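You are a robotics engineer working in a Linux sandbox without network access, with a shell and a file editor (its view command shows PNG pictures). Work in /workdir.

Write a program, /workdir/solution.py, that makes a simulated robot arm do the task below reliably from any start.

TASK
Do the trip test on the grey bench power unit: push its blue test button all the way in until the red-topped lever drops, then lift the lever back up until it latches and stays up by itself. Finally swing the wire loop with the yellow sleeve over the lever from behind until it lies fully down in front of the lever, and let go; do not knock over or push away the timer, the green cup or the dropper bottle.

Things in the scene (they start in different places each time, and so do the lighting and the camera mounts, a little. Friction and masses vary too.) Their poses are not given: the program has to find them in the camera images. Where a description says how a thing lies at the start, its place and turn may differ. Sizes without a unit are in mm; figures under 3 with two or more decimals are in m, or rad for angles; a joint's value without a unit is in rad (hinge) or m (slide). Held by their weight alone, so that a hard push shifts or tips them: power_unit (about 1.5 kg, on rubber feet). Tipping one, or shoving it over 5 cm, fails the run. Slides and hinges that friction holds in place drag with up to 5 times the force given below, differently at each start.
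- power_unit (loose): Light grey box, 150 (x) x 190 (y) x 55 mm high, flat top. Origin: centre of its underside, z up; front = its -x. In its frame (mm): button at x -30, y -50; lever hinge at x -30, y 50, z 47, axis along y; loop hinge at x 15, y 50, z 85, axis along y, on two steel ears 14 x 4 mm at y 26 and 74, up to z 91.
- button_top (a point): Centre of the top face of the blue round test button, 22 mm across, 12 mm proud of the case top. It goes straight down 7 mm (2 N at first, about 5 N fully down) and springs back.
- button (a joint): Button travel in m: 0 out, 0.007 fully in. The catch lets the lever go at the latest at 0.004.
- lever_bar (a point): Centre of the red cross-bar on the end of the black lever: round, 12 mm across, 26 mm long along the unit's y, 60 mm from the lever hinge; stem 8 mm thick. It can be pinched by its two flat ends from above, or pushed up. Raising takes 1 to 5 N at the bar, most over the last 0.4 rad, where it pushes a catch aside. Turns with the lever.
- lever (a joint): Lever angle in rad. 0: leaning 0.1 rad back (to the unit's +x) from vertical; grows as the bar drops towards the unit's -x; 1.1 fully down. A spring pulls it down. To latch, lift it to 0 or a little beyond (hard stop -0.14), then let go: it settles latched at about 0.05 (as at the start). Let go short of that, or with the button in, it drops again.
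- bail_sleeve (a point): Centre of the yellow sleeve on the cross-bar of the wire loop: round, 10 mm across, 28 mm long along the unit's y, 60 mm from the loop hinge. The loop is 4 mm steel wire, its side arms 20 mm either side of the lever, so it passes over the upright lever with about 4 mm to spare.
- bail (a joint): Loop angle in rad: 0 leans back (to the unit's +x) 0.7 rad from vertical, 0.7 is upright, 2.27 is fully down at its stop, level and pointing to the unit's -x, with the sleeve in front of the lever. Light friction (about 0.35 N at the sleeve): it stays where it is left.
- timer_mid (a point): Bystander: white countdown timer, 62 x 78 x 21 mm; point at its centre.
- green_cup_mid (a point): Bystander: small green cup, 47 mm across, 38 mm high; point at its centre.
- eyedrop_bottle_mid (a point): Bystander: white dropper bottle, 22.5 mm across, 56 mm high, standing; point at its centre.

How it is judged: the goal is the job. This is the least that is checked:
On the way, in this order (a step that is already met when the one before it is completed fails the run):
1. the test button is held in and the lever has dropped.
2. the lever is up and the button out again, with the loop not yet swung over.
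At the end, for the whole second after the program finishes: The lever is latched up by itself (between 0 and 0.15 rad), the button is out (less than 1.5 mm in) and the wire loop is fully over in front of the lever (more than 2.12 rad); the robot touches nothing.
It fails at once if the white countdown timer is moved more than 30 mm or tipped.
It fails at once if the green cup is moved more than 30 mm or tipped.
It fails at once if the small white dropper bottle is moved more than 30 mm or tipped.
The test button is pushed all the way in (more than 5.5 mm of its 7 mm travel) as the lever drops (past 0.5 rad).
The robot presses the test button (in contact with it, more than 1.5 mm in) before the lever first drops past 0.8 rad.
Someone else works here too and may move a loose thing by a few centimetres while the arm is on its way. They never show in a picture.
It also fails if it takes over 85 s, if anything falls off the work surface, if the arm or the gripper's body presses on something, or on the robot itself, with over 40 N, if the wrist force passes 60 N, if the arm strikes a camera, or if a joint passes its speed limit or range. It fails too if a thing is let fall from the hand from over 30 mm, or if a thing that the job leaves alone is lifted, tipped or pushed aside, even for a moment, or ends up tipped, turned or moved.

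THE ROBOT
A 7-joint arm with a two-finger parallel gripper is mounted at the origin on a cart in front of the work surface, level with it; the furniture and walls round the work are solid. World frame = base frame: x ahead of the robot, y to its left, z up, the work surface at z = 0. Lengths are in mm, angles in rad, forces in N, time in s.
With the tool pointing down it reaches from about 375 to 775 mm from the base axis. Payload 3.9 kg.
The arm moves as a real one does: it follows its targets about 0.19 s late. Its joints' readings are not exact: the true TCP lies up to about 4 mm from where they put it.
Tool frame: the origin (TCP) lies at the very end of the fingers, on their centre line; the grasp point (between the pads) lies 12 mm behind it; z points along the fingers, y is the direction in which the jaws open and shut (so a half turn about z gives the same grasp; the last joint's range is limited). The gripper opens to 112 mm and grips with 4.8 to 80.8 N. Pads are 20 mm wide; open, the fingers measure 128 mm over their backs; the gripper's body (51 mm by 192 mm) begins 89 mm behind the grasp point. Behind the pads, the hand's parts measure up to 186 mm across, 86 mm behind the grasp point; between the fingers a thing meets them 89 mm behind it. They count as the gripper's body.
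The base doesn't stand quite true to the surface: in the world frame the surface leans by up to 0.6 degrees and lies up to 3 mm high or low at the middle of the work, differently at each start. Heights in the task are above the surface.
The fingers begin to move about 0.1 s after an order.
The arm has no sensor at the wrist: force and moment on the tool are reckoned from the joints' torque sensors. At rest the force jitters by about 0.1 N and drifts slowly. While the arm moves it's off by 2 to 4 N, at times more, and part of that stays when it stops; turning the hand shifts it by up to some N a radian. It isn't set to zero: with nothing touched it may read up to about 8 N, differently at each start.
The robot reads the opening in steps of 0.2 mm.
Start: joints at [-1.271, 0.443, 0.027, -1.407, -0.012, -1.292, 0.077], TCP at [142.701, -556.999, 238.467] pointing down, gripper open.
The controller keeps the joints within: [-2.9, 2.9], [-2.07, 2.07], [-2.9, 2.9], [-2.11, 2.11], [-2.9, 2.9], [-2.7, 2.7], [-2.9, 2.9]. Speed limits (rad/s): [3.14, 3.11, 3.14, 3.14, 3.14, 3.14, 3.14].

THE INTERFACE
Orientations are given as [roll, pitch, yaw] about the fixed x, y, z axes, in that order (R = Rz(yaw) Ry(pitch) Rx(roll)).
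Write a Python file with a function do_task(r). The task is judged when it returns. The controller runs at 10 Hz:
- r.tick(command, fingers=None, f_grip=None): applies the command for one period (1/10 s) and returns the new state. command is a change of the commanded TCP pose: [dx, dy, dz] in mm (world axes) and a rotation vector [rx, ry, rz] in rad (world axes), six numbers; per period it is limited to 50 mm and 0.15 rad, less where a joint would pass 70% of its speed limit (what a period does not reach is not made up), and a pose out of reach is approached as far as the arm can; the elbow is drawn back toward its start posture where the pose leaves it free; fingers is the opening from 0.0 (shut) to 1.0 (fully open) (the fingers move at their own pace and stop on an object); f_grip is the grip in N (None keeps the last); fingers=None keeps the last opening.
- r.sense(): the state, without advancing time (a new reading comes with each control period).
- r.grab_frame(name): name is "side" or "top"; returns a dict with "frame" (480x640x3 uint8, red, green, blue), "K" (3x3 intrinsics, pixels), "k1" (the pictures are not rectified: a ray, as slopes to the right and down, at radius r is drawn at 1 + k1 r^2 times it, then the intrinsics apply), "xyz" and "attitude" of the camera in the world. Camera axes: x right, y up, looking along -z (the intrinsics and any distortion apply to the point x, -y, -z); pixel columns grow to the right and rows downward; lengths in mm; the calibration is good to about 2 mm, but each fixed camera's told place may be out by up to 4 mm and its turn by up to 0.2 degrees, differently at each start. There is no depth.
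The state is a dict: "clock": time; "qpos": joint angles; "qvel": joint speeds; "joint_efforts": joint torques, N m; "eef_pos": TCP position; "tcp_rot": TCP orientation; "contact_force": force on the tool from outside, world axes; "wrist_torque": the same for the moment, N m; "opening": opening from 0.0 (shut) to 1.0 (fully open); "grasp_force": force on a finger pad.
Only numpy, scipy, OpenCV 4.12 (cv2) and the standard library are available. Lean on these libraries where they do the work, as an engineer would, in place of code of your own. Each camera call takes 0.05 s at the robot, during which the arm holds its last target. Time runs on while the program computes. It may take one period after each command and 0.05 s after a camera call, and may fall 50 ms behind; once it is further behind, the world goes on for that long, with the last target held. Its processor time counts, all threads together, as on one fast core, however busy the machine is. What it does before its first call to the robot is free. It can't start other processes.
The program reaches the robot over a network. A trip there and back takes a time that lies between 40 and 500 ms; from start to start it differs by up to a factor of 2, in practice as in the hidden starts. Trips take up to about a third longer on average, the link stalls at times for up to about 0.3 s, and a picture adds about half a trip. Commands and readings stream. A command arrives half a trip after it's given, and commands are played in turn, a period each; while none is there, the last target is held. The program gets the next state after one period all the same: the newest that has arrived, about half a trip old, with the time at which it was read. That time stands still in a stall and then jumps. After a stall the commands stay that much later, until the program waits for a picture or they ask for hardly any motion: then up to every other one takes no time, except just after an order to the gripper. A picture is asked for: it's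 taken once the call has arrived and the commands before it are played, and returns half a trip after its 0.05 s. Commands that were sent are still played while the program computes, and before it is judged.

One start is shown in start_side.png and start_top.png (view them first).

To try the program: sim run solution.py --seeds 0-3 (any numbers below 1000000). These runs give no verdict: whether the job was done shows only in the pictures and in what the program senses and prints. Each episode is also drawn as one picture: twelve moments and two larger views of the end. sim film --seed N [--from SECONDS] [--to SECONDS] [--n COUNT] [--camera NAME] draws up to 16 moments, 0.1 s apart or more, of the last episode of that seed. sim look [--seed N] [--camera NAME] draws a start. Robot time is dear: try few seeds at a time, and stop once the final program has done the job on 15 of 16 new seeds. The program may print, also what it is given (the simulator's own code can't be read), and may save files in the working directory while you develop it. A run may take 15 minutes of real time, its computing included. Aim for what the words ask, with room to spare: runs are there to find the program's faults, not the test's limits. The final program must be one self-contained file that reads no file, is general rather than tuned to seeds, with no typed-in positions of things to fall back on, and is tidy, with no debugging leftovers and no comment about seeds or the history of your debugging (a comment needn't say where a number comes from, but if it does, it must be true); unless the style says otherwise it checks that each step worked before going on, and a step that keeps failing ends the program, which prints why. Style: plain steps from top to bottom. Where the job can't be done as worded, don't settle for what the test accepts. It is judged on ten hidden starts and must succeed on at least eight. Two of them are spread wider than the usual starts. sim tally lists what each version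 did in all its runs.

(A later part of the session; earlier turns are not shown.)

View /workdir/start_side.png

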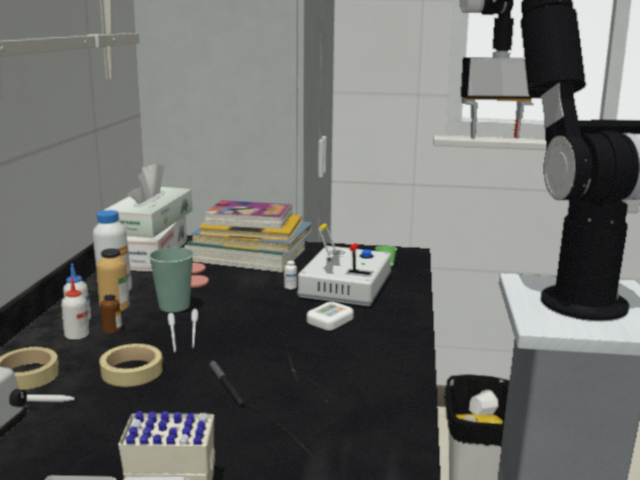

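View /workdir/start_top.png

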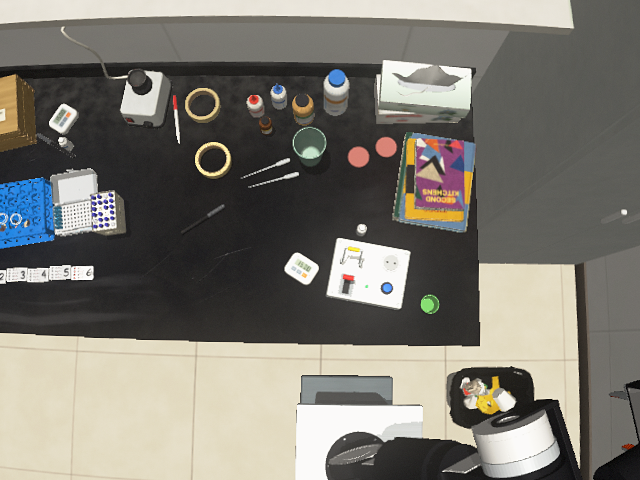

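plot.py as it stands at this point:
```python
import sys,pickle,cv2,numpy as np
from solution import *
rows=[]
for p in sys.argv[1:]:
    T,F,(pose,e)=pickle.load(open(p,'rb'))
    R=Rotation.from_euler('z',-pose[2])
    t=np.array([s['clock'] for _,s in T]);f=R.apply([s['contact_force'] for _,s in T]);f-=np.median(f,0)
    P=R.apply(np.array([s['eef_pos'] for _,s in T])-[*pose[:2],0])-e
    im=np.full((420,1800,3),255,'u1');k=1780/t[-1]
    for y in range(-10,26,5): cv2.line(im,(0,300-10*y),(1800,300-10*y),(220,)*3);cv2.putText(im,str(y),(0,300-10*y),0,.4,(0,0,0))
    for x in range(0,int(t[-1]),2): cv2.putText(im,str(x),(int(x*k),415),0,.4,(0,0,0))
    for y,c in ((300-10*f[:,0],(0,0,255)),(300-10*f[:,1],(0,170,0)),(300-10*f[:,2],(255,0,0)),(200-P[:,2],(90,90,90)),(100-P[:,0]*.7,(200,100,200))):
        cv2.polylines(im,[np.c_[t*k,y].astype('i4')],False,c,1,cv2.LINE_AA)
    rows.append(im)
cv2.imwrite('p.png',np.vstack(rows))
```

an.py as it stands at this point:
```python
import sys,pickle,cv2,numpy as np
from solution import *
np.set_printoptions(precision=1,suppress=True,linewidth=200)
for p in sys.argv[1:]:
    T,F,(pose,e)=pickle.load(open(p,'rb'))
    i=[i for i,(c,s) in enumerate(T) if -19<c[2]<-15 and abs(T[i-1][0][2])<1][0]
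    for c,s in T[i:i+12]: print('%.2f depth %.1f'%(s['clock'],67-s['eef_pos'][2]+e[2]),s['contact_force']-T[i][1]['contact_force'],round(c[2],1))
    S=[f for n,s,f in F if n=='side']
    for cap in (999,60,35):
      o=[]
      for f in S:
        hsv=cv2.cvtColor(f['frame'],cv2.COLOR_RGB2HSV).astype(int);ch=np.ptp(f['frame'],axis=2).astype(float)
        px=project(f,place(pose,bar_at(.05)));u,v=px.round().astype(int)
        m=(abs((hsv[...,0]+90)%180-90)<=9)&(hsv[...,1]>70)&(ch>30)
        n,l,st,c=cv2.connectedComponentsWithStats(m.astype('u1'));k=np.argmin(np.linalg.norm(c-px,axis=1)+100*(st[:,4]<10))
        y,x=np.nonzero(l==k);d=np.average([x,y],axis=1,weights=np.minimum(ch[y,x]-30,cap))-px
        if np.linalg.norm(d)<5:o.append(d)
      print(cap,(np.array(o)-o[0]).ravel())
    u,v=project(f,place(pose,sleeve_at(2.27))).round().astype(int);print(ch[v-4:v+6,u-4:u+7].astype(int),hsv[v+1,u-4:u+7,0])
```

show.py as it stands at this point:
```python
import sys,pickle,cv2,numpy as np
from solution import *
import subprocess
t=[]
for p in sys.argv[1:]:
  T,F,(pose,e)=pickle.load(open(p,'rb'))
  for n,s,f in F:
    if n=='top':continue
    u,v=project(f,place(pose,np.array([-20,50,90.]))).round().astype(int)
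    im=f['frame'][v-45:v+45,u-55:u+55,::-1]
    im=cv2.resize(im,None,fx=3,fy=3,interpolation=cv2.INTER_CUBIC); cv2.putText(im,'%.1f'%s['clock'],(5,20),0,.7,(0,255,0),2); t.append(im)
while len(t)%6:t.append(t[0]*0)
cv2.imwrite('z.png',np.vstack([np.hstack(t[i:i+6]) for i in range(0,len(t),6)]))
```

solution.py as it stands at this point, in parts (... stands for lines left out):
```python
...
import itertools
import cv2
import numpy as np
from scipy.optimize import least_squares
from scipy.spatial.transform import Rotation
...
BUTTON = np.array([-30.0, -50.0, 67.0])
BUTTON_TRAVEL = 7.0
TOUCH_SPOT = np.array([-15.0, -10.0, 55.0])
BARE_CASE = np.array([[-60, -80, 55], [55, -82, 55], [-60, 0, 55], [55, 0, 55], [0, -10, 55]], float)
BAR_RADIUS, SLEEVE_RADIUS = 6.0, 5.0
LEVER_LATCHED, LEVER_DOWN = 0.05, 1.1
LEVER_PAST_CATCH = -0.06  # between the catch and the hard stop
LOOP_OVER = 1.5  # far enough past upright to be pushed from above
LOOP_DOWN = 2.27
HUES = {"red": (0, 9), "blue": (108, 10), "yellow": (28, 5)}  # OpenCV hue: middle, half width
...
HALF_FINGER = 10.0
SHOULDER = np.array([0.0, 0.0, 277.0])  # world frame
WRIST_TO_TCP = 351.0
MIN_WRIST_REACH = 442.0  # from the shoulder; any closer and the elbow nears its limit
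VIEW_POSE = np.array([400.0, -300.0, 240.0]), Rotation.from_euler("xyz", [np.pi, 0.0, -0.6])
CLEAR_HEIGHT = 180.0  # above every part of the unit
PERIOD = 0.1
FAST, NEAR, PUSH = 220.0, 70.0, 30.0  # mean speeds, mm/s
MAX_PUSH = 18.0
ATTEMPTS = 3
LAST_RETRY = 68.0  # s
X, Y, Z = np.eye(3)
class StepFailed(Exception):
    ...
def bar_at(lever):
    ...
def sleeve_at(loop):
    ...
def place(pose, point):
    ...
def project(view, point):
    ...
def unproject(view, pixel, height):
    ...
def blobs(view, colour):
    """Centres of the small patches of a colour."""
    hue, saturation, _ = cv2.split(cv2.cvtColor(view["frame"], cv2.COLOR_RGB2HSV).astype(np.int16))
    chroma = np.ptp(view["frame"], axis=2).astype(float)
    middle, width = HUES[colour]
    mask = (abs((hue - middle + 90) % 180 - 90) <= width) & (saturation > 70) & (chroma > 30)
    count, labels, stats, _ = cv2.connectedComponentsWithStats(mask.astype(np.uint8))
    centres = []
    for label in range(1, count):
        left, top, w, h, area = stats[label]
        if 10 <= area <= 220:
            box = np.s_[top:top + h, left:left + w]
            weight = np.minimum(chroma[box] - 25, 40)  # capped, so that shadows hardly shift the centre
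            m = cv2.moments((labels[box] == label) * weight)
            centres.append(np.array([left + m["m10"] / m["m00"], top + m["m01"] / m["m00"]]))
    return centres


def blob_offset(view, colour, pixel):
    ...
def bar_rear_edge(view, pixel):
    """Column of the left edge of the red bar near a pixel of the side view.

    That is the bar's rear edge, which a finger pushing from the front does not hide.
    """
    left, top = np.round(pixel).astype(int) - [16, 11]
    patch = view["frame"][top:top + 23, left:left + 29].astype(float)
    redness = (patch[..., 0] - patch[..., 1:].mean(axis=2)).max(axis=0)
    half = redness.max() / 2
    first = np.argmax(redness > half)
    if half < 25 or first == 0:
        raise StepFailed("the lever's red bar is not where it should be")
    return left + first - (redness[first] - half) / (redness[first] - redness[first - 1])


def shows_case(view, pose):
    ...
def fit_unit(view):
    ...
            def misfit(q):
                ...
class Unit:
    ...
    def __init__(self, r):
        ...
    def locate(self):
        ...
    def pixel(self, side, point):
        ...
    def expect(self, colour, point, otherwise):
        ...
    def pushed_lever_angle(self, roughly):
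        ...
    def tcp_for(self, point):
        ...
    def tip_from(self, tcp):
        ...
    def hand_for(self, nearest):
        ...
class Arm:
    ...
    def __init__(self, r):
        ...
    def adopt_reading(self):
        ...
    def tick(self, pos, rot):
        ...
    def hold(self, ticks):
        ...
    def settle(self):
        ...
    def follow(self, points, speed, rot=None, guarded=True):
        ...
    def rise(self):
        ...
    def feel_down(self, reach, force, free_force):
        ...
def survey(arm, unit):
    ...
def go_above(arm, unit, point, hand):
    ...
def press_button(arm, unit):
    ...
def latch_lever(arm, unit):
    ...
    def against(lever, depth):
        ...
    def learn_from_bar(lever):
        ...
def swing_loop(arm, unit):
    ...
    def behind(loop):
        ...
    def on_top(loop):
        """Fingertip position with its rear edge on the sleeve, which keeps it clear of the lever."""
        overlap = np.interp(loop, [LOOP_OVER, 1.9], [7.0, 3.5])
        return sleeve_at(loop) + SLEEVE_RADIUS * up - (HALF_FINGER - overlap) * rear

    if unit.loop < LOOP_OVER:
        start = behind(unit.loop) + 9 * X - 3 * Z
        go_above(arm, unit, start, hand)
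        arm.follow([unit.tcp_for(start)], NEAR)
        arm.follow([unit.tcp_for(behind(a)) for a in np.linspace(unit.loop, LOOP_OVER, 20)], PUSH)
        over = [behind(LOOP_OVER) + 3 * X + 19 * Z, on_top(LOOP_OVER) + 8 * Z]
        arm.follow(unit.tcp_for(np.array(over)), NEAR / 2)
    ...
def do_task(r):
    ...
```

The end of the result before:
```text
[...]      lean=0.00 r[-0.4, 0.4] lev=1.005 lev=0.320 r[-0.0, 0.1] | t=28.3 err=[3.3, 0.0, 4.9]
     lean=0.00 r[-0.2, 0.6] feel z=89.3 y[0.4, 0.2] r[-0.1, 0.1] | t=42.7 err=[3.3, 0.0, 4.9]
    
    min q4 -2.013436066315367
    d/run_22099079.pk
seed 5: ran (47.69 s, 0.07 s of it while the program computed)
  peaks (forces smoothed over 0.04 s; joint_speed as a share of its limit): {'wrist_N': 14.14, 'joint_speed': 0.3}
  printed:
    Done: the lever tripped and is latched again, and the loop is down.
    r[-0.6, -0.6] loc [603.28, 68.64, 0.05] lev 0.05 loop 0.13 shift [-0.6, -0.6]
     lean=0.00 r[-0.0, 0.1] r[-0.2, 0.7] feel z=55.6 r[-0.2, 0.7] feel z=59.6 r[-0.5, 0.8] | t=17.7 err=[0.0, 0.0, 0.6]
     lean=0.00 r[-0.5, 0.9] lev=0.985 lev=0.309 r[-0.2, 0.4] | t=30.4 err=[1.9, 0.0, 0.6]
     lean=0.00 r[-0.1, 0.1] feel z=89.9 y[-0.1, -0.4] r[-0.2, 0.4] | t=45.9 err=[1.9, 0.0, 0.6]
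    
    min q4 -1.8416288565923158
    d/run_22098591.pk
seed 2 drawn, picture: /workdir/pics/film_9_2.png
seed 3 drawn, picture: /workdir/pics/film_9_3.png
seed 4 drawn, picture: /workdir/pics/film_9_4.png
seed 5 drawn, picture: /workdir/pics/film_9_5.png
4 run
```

```bash
cd /workdir; R="d/run_22097166.pk d/run_22098676.pk d/run_22099079.pk d/run_22098591.pk"; python3 plot.py $R; python3 an.py $R | grep depth; python3 show.py d/run_22098676.pk d/run_22099079.pk
```

View /workdir/p.png

View /workdir/z.png

```text
13.67 depth -5.9 [0. 0. 0.] -15.3
13.77 depth -5.7 [ 0.6  0.  -0.6] 0.0
13.87 depth -2.1 [ 1.2 -0.3 -0. ] 1.8
13.97 depth 3.7 [1.9 1.  1.9] 0.0
14.07 depth 5.8 [2.3 0.8 3. ] 0.0
14.17 depth 6.3 [4.1 0.4 3.6] 0.0
14.27 depth 6.8 [4.4 1.3 3.8] 0.0
14.36 depth 7.1 [4.2 2.4 4.2] -0.5
14.47 depth 7.3 [4.8 3.9 6.6] -0.5
14.57 depth 7.4 [5.4 4.5 9.8] -0.5
14.65 depth 7.5 [ 5.3  5.1 13.5] 1.4
14.77 depth 7.6 [ 4.6  6.  16.4] 3.6
14.08 depth -5.9 [0. 0. 0.] -15.4
14.18 depth -5.7 [-0.2  0.   1. ] 0.0
14.28 depth -2.0 [-0.4 -1.1 -0.6] 1.8
14.38 depth 3.9 [ 2.1 -1.5  3.3] 0.0
14.47 depth 5.7 [ 2.5 -1.2  4.4] 0.0
14.58 depth 6.4 [ 2.5 -0.8  4.9] 0.0
14.68 depth 6.8 [ 2.6 -0.8  4.6] 0.0
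14.78 depth 7.1 [ 2.8 -1.4  6.1] -0.5
14.88 depth 7.2 [ 3.1 -1.4  8.3] -0.5
14.93 depth 7.2 [3.2 0.1 9.2] 1.3
14.93 depth 7.2 [3.2 0.1 9.2] 3.4
15.17 depth 7.3 [ 2.8  1.2 13.4] 4.3
11.82 depth -6.1 [0. 0. 0.] -15.5
11.93 depth -5.9 [ 0.1 -0.6  0.4] 0.0
12.01 depth -2.4 [ 0.4 -0.9 -0.1] 1.8
12.12 depth 4.1 [ 2.7 -2.6  2.7] 0.0
12.22 depth 6.0 [ 4.1 -2.4  3.4] 0.0
12.30 depth 6.4 [ 4.5 -3.8  3.9] 0.0
12.42 depth 6.8 [ 3.8 -3.5  4.6] 0.0
12.52 depth 6.9 [ 5.  -3.3  7.9] -0.5
12.62 depth 6.9 [ 6.1 -3.6  7.8] -0.5
12.72 depth 7.0 [ 5.8 -3.5 11.4] -0.4
12.82 depth 7.1 [ 4.9 -3.4 16.1] 1.4
12.93 depth 7.2 [ 4.3 -3.1 19.5] 3.6
13.67 depth -5.6 [0. 0. 0.] -15.1
13.76 depth -5.6 [ 0.5 -0.1  0.3] 0.0
13.86 depth -3.0 [ 1.2 -0.1  1.2] 1.8
13.96 depth 2.7 [0.1 1.5 4.7] 0.0
14.06 depth 5.4 [1.6 0.4 6.7] 0.0
14.15 depth 6.1 [ 2.6 -0.5  6.9] 0.0
14.26 depth 6.6 [ 3.1 -1.   6.8] 0.0
14.35 depth 7.0 [ 3.1 -1.6  6.3] 0.0
14.46 depth 7.3 [ 2.9 -2.6  6.4] -0.5
14.56 depth 7.4 [ 2.6 -2.5  8.2] -0.5
14.67 depth 7.4 [ 3.1 -3.1  9.3] -0.5
14.76 depth 7.5 [ 3.7 -2.8 12. ] 1.4
```

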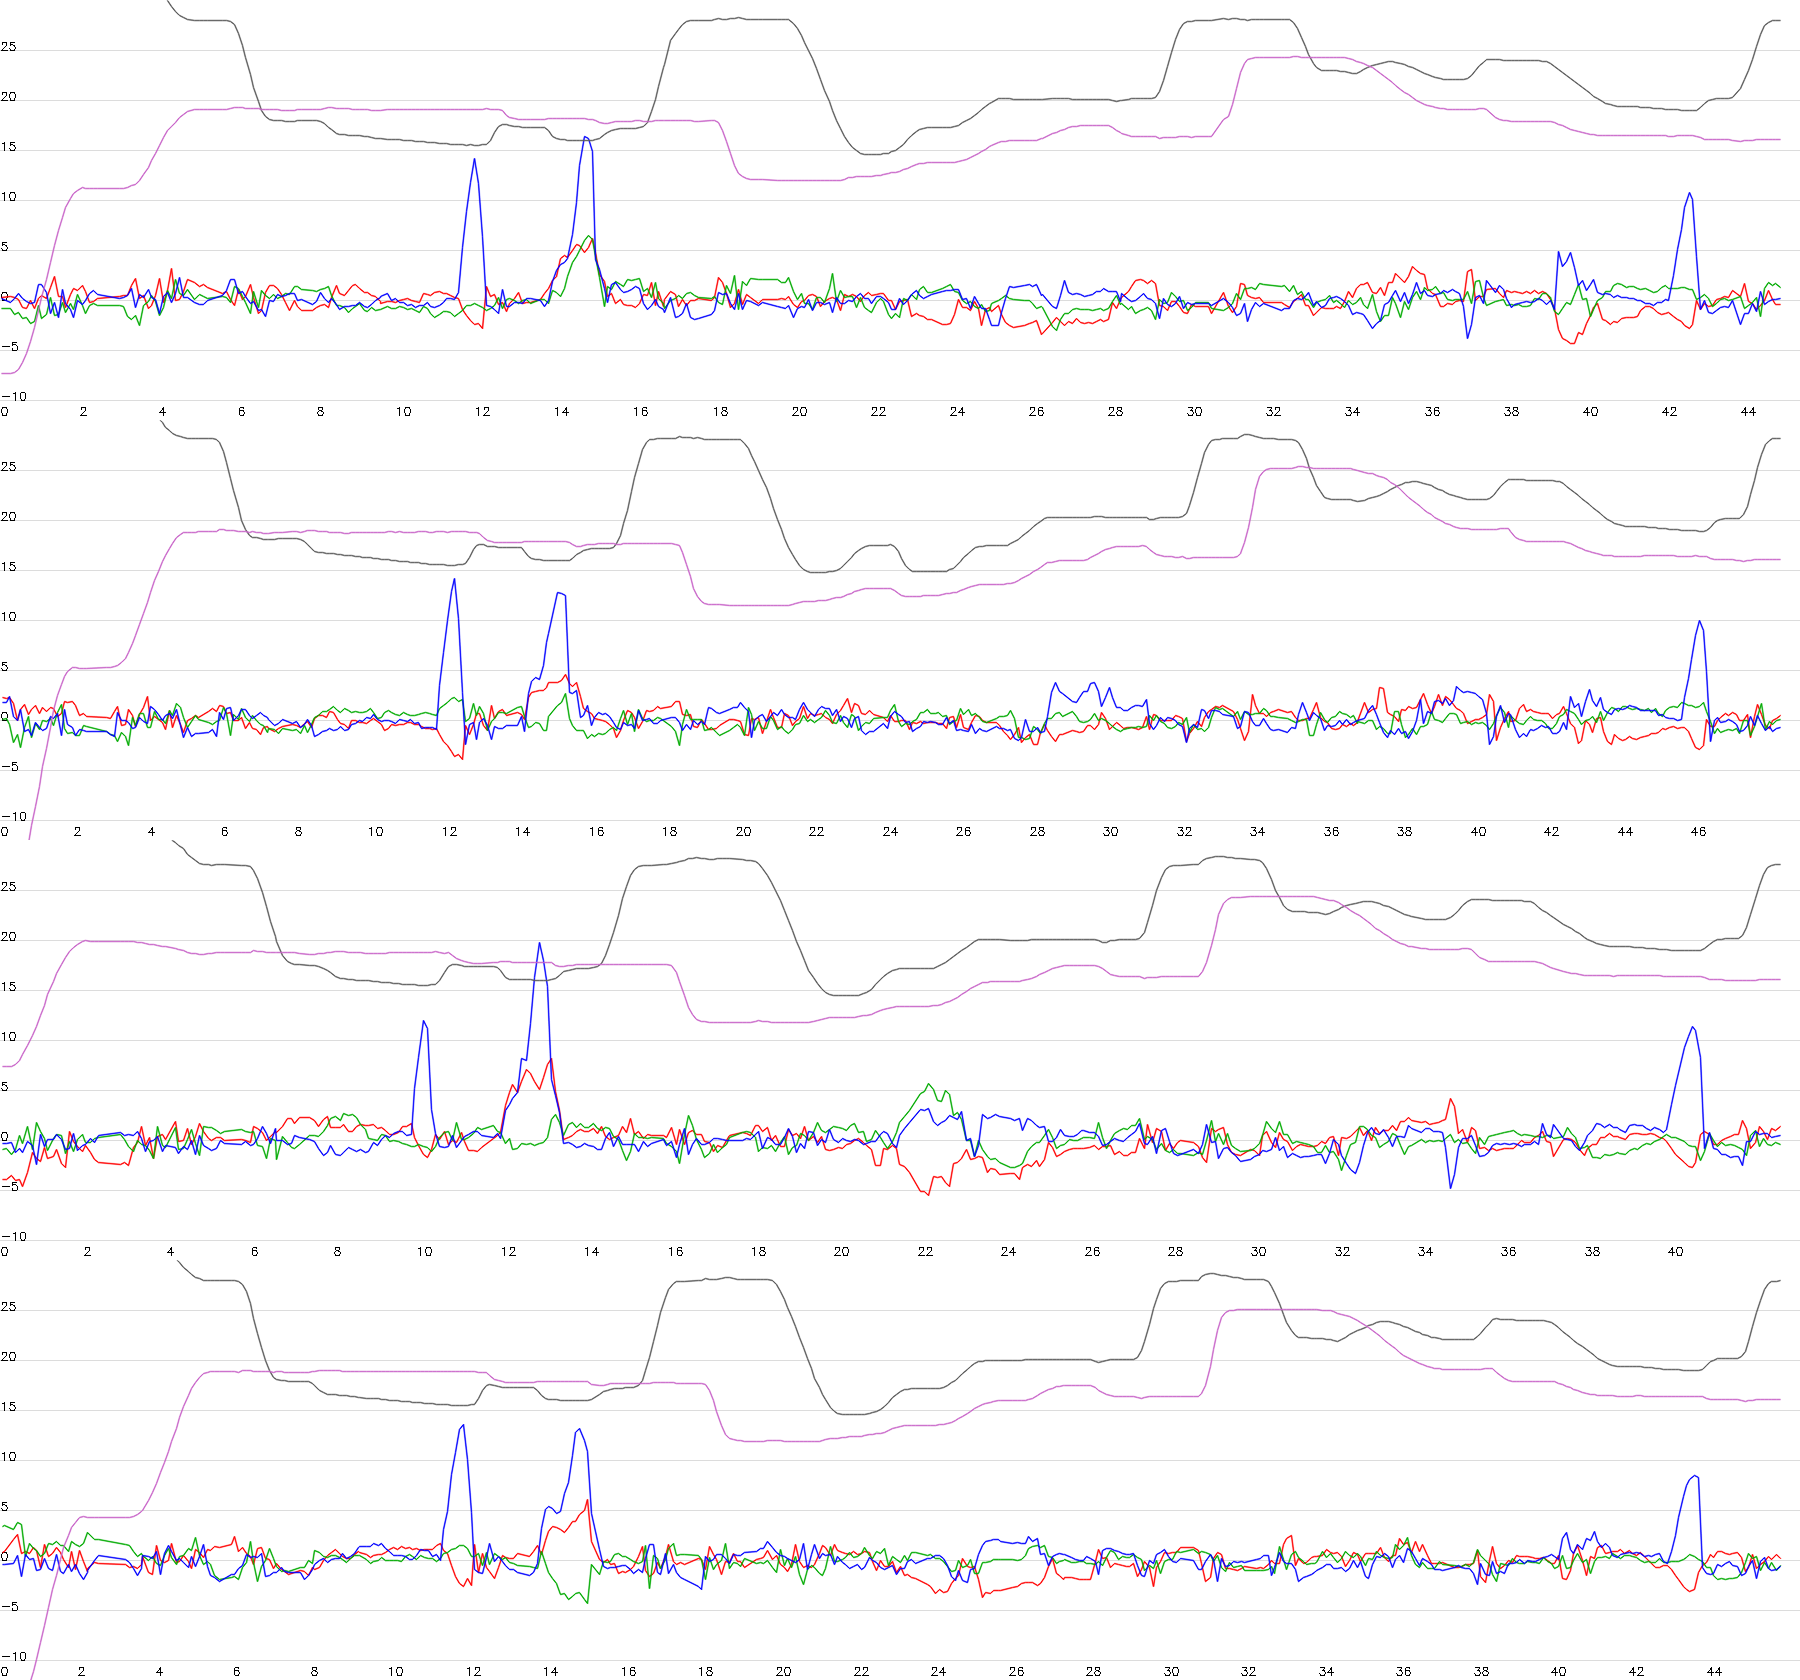

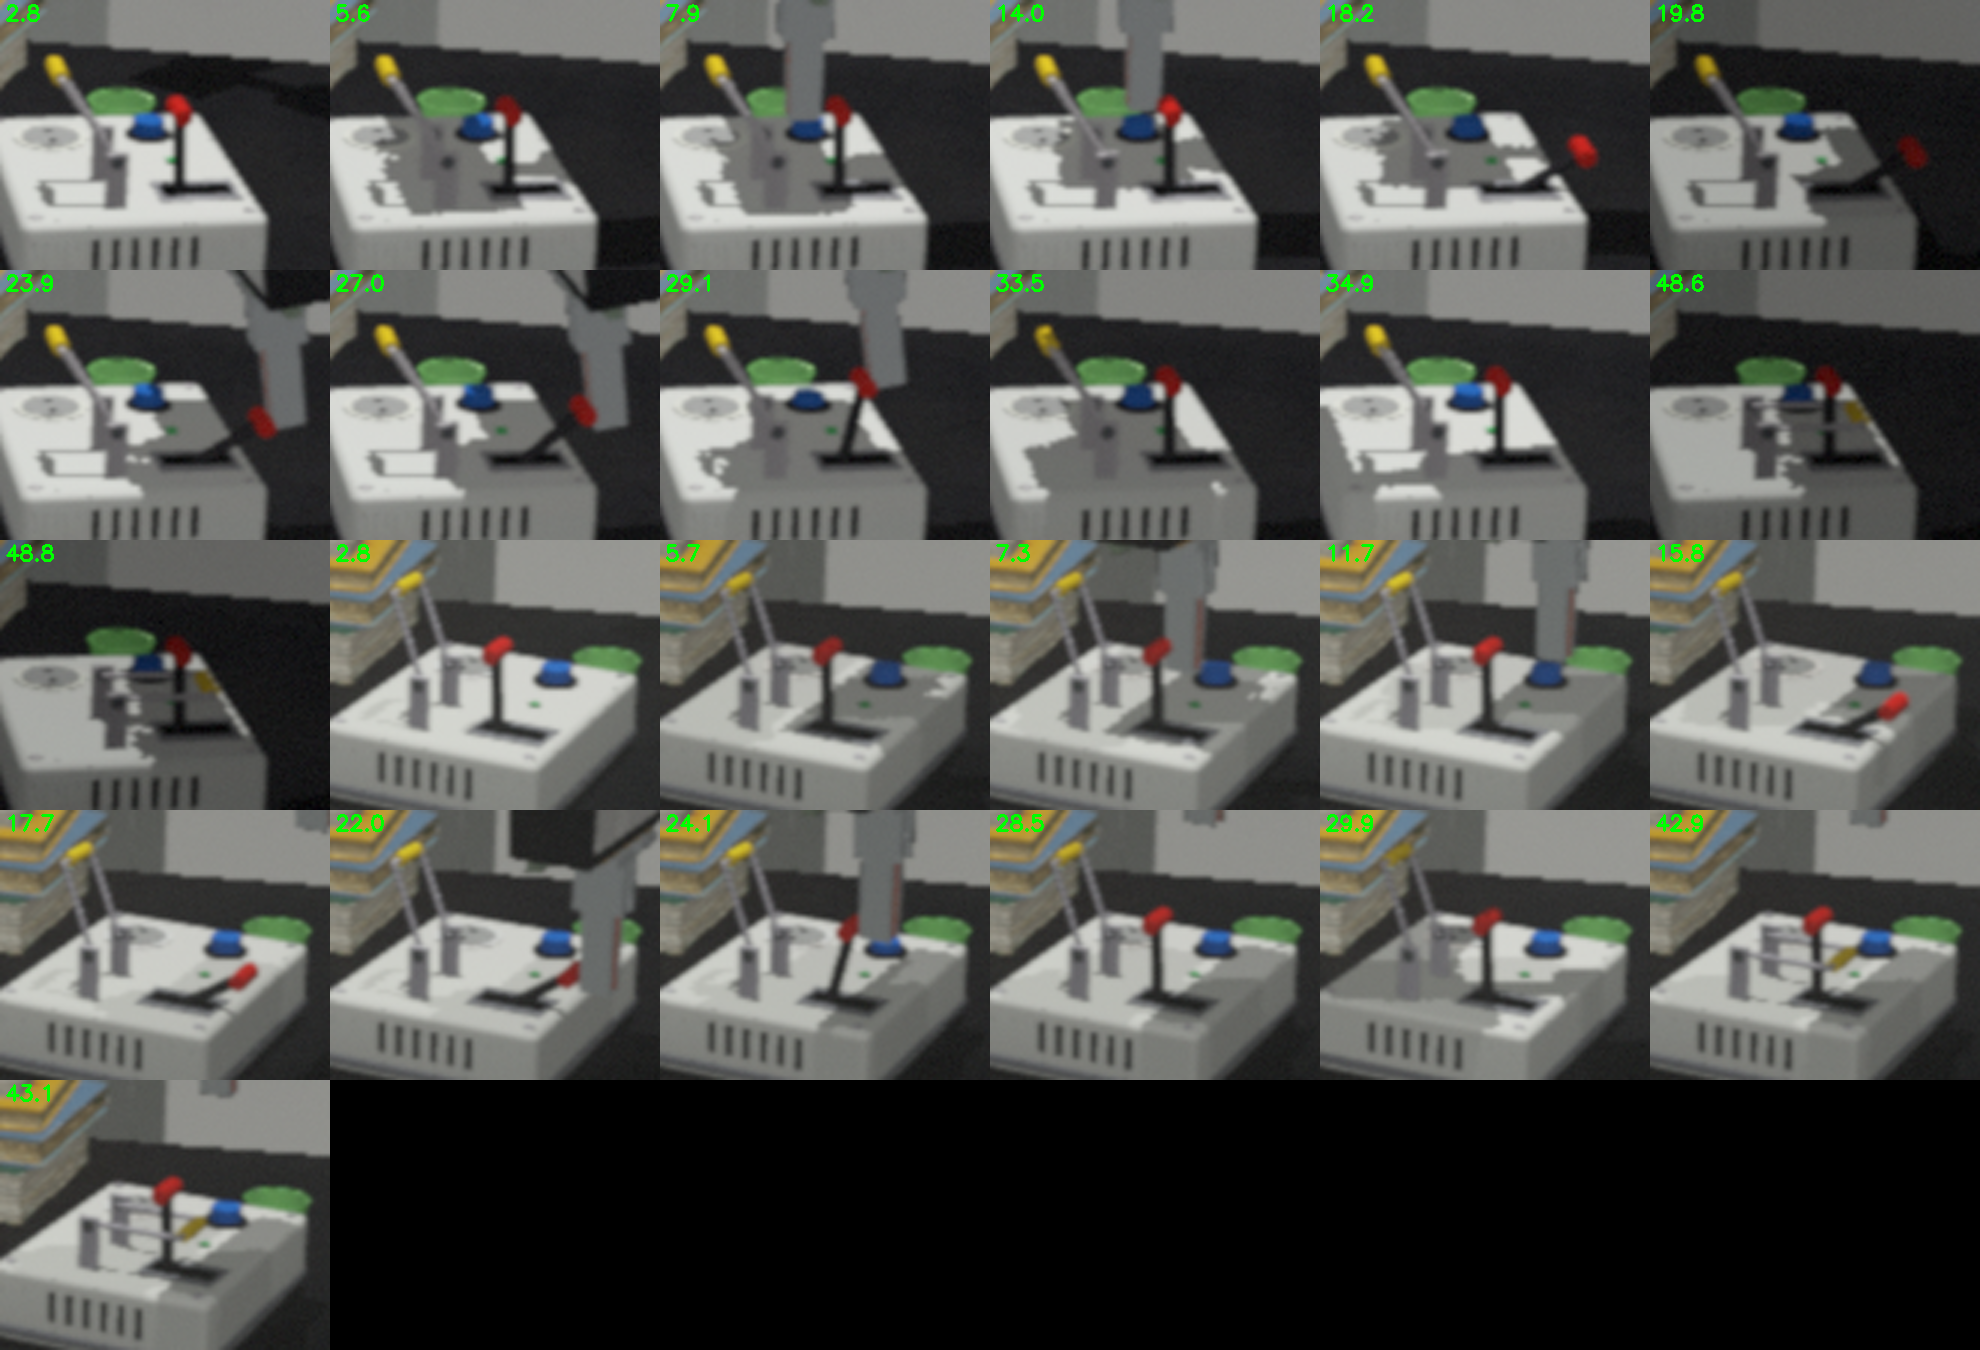

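```bash
cd /workdir; python3 - <<'E'
import pickle,glob
from solution import *
for p in sorted(glob.glob('d/run_2[12]*'))[1:]:
    T,F,(pose,e)=pickle.load(open(p,'rb'));o=[]
    for n,s,f in F:
        if n=='side':
            u,v=project(f,place(pose,np.array([-50,50,95.]))).round().astype(int);im=f['frame'][v-18:v+18,u-22:u+25].astype(int)
            o.append(int((im[...,0]-im[...,1]).max()))
    print(p,o,'yel',(im[...,:2].min(2)-im[...,2]).max())
E
for a in "2 13.9 14.2" "3 14.3 14.6" "5 13.9 14.2" "4 12.0 12.3"; do set -- $a; p=$(sim film --seed $1 --from $2 --to $3 --n 4 --camera side | awk '{print $2}'); cp $p d/f$1.png; done; python3 -c "
import cv2,numpy as np
o=[]
for s in (2,3,5,4):
    im=cv2.imread(f'd/f{s}.png');print(im.shape);H,W=im.shape[:2]
    h,w=(H,W//4) if W>2*H else (H//2,W//2)
    t=[im[y:y+h,x:x+w] for y in range(0,H,h) for x in range(0,W,w)]
    o.append(np.hstack([cv2.resize(a[int(.42*h):int(.66*h),int(.42*w):int(.66*w)],(440,330),interpolation=cv2.INTER_CUBIC) for a in t]))
cv2.imwrite('z.png',np.vstack(o))"
```

View /workdir/z.png

```text
d/run_21992125.pk [141, 126, 106, 128, 128, 79, 79, 83, 77, 134, 82, 79] yel 79
d/run_21994244.pk [163, 117, 126, 125, 103, 139, 144, 152, 157, 143, 169, 137, 138] yel 141
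d/run_22097166.pk [148, 130, 148, 149, 132, 130, 98, 97, 132, 148, 130, 129] yel 132
d/run_22098591.pk [170, 164, 101, 115, 109, 110, 95, 96, 99, 175, 110, 113] yel 92
d/run_22098676.pk [162, 96, 98, 164, 162, 71, 99, 98, 95, 93, 99, 74, 70] yel 61
d/run_22099079.pk [145, 97, 95, 141, 147, 127, 83, 82, 130, 109, 131, 129] yel 73
(900, 1200, 3)
(900, 1200, 3)
(900, 1200, 3)
(900, 1200, 3)
```

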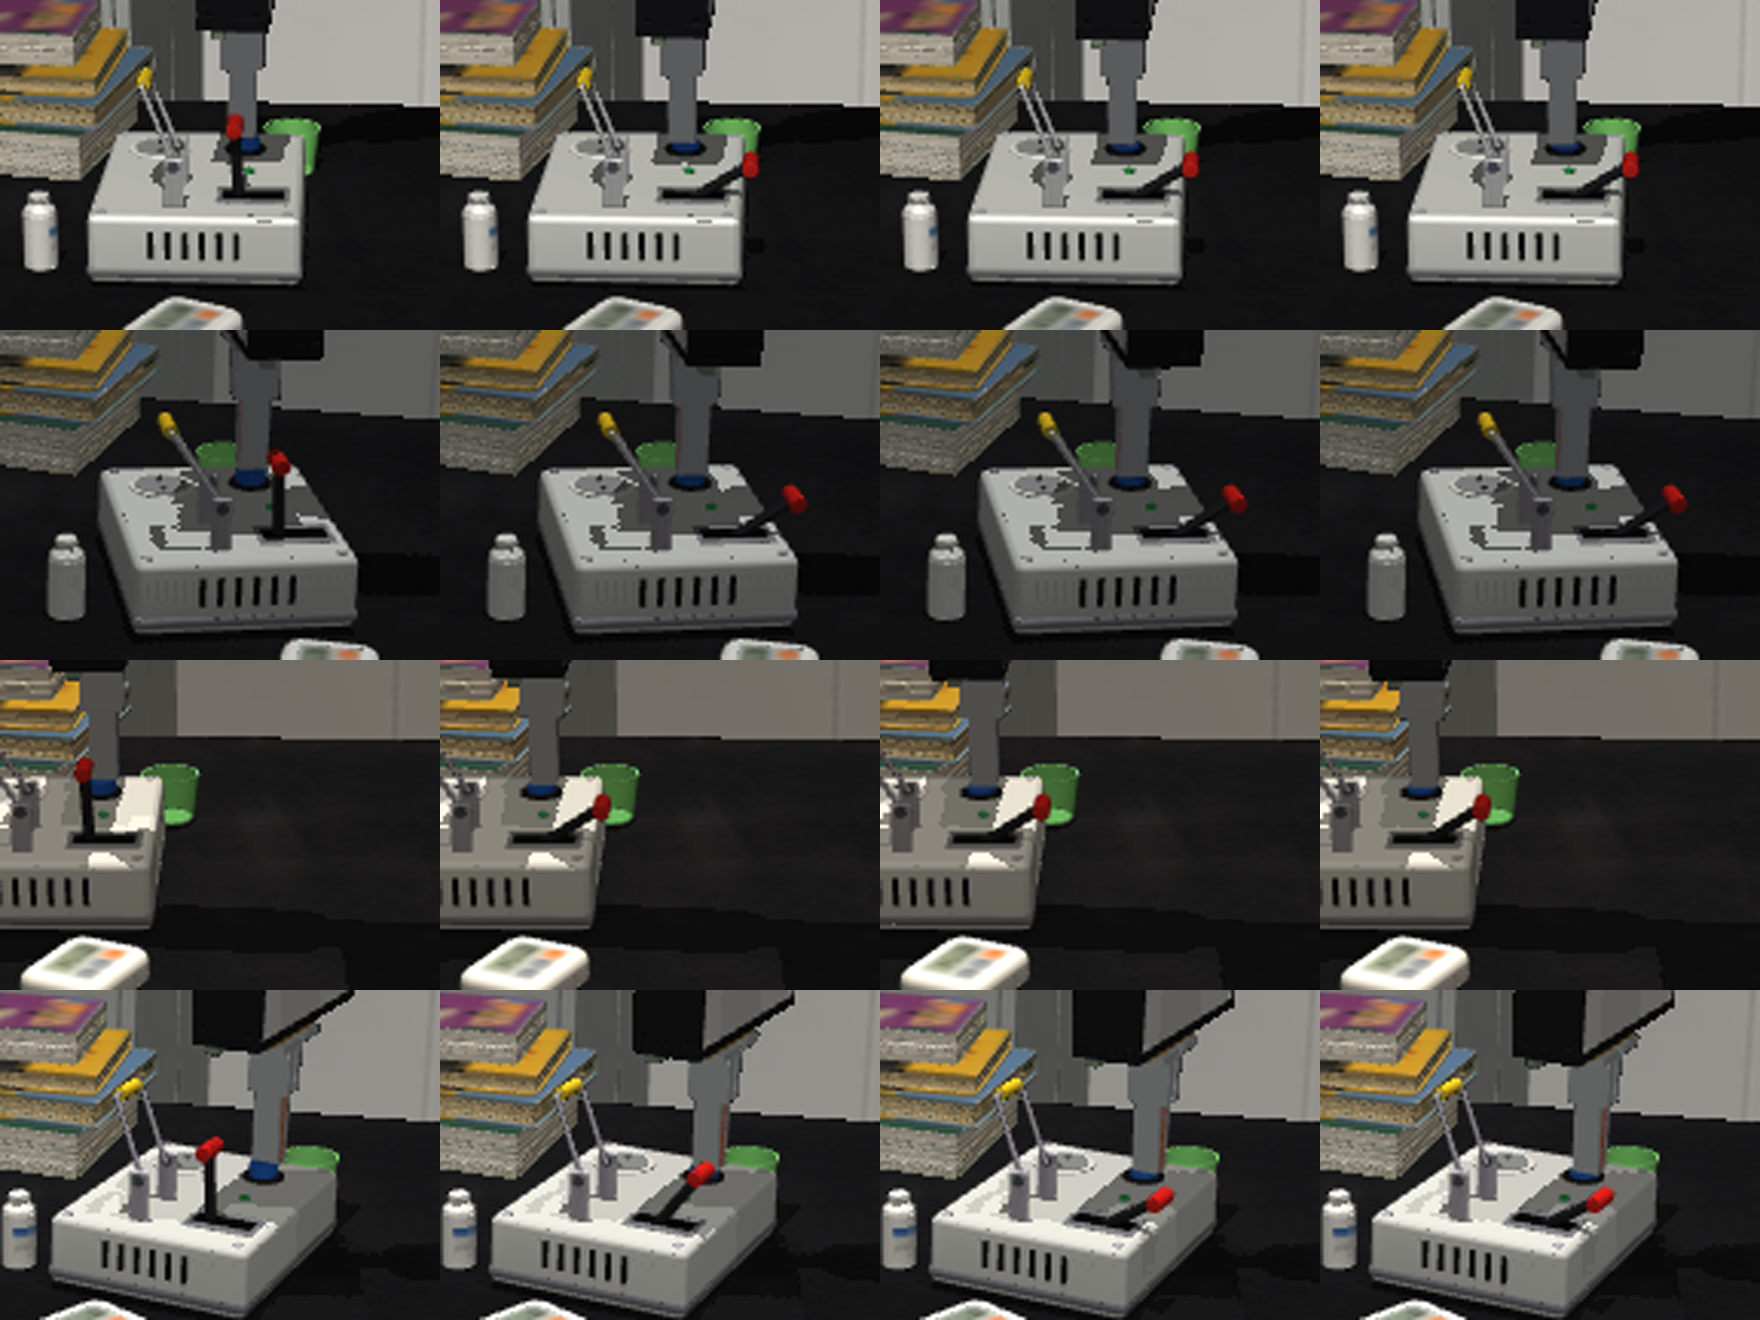

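```bash
cd /workdir; python3 - <<'E'
import pickle,glob
from solution import *
rows=[]
for k,p in enumerate(sorted(glob.glob('d/run_2[12]*'))[1:]):
    T,F,(pose,e)=pickle.load(open(p,'rb'));o=[]
    S=[f for n,s,f in F if n=='side']
    for f in (S[2],S[3],S[6],S[7]):
        u,v=project(f,place(pose,np.array([-40,50,110.]))).round().astype(int);im=f['frame'][v-30:v+25,u-22:u+33]
        hsv=cv2.cvtColor(im,cv2.COLOR_RGB2HSV).astype(int);ch=np.ptp(im,axis=2)
        m=(abs((hsv[...,0]+90)%180-90)<=9)&(ch>30)
        a=im[...,::-1].copy();a[m&(hsv[...,1]>70)]=(255,255,0);a[m&(hsv[...,1]>110)]=(0,255,255);a[m&(hsv[...,1]>140)]=(0,0,255)
        o.append(cv2.resize(a,None,fx=4,fy=4,interpolation=0))
    rows.append(np.hstack(o))
cv2.imwrite('z.png',np.vstack([np.hstack(rows[i:i+2]) for i in (0,2,4)]))
E
```

View /workdir/z.png

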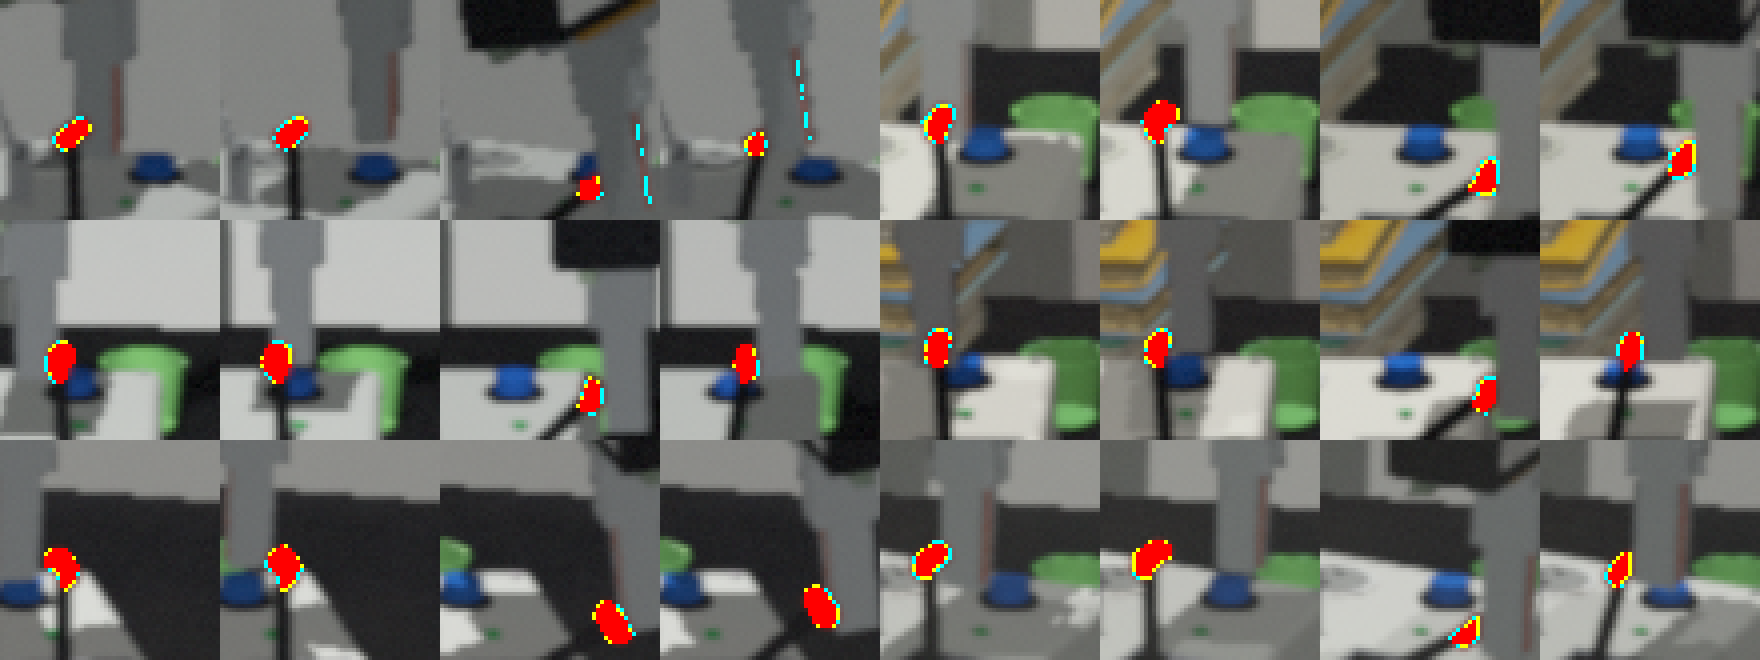

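```bash
cd /workdir; cp solution.py old.py; python3 - <<'E'
s=open('solution.py').read()
def rep(a,b):
    global s
    assert s.count(a)==1,a
    s=s.replace(a,b)
rep("(saturation > 70)","(saturation > 80)")
rep("""    patch = view["frame"][top:top + 23, left:left + 29].astype(float)
    redness = (patch[..., 0] - patch[..., 1:].mean(axis=2)).max(axis=0)
    half = redness.max() / 2
    first = np.argmax(redness > half)
    if half < 25 or first == 0:
        raise StepFailed("the lever's red bar is not where it should be")
    return left + first - (redness[first] - half) / (redness[first] - redness[first - 1])
""","""    red, green, blue = cv2.split(view["frame"][top:top + 23, left:left + 29].astype(float))
    redness = (red - green - np.maximum(green - blue, 0)).max(axis=0)  # yellow and tan score below zero
    half = redness.max() / 2
    outside = np.flatnonzero(redness[:redness.argmax()] < half)
    if half < 20 or len(outside) == 0:
        raise StepFailed("the lever's red bar is not where it should be")
    last = outside[-1]
    return left + last + (half - redness[last]) / (redness[last + 1] - redness[last])
""")
rep("""        over = [behind(LOOP_OVER) + 3 * X + 19 * Z, on_top(LOOP_OVER) + 8 * Z]
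""","""        off = behind(LOOP_OVER) + 5 * X
        over = [off, off + 19 * Z, on_top(LOOP_OVER) + 8 * Z]
""")
open('solution.py','w').write(s)
E
python3 - <<'E'
import pickle,glob,old
from solution import *
for p in sorted(glob.glob('d/run_2[12]*'))[1:]:
    T,F,(pose,e)=pickle.load(open(p,'rb'))
    S=[f for n,s,f in F if n=='side'];o=[]
    for f in S:
        px=min((b for b in blobs(f,'red')),key=lambda b:np.linalg.norm(b-project(f,place(pose,bar_at(.5)))))
        o.append(round(bar_rear_edge(f,px)-old.bar_rear_edge(f,px),1))
    print(np.array(o))
E
cat > inj.py <<'E'

_n={'loc':0,'lev':0,'feel':0}
_l=Unit.locate
def _l2(u):
    _l(u); _n['loc']+=1
    if _n['loc']==1: u.pose=u.pose+[5,25,0]
Unit.locate=_l2
_p=Unit.pushed_lever_angle
def _p2(u,a):
    v=_p(u,a)
    if a==0.3 and _n['lev']==0:
        _n['lev']=1; raise StepFailed('injected')
    return v
Unit.pushed_lever_angle=_p2
E
cat > inj2.py <<'E'

_f=Arm.follow; _c=[0]
def _f2(a,pts,*x,**k):
    if len(pts)==20 and _c[0]==0:
        _c[0]=1; _f(a,pts[:12],*x,**k); raise StepFailed('injected')
    if len(pts)==12 and _c[0]==1:
        _c[0]=2; _f(a,pts[:6],*x,**k); raise StepFailed('injected')
    _f(a,pts,*x,**k)
Arm.follow=_f2
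E
cat solution.py inj.py rec.py > t.py && sim run t.py --seeds 6; cat solution.py inj2.py rec.py > t.py && sim run t.py --seeds 7
```

```text
[ 0.   0.   0.  -0.   0.1 -0.   0.1  0.1  0.1  0.  -0.   0. ]
[-0.   0.1  0.1  0.1 -0.  -0.  -0.1  0.1  0.   0.  -0.  -0.  -0.1]
[-0.1  0.  -0.1 -0.  -0.  -0.  -0.  -0.  -0.1 -0.  -0.   0. ]
[ 0.1  0.1 -0.   0.3  0.  -0.1 -0.   0.2  0.2  0.1  0.2  0.2]
[-0.  -0.  -0.1 -0.1 -0.  -0.1  0.1  0.  -0.1 -0.  -0.1  0.1  0.1]
[ 0.1  0.2  0.1  0.1  0.1  0.   0.   0.1  0.  -0.   0.1  0.1]
seed 6: stopped at 3.20 s: the program stopped with an error, or used up its computing time (3.2 s, 0.08 s of it while the program computed)
  peaks (forces smoothed over 0.04 s; joint_speed as a share of its limit): {'wrist_N': 2.02, 'joint_speed': 0.15}
  printed:
    Traceback (most recent call last):
      File "/workdir/t.py", line 486, in do_task
        try: _do(R)
             ~~~^^^
      File "/workdir/t.py", line 430, in do_task
        survey(arm, unit)
        ~~~~~~^^^^^^^^^^^
      File "/workdir/t.py", line 294, in survey
        unit.locate()
        ~~~~~~~~~~~^^
      File "/workdir/t.py", line 469, in g
        v=f(*a,**k); _log.append(fmt(v,*a)); return v
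      File "/workdir/t.py", line 446, in _l2
        _l(u); _n['loc']+=1
               ~~^^^^^^^
    TypeError: string indices must be integers, not 'str'
    r[0.8, -1.9]
    min q4 -1.672107602780264
    d/run_22217448.pk
seed 6 drawn, picture: /workdir/pics/film_10_6.png
1 run
seed 7: ran (66.99 s, 0.23 s of it while the program computed)
  peaks (forces smoothed over 0.04 s; joint_speed as a share of its limit): {'wrist_N': 16.9, 'joint_speed': 0.2}
  printed:
    swing_loop, attempt 1: injected
    swing_loop, attempt 2: injected
    Done: the lever tripped and is latched again, and the loop is down.
    r[0.6, -2.0] loc [502.11, 59.9, -0.21] lev 0.05 loop 0.34 shift [0.6, -2.0]
     lean=0.00 r[-0.3, 0.8] r[-0.5, 1.1] feel z=57.4 r[-0.2, 0.4] feel z=59.5 r[-0.5, 1.0] | t=17.2 err=[0.0, 0.0, 2.4]
     lean=0.02 r[-0.5, 1.2] lev=0.882 lev=0.301 r[-0.2, 0.5] | t=29.8 err=[-2.3, 0.0, 2.4]
     lean=0.00 r[0.2, 0.1] r[0.5, -2.0] loc [502.13, 59.85, -0.21] lev 0.05 loop 1.06 shift [0.5, -2.0]
     lean=0.00 r[0.0, 0.1] r[-0.1, -2.7] loc [501.72, 60.34, -0.21] lev 0.05 loop 1.83 shift [-0.1, -2.7]
     lean=0.00 r[-0.3, 0.8] feel z=89.9 y[1.0, 1.2] r[0.6, 1.1] | t=65.2 err=[-2.3, 0.0, 2.4]
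    
    min q4 -2.030648369024848
    d/run_22267035.pk
seed 7 drawn, picture: /workdir/pics/film_11_7.png
1 run
```

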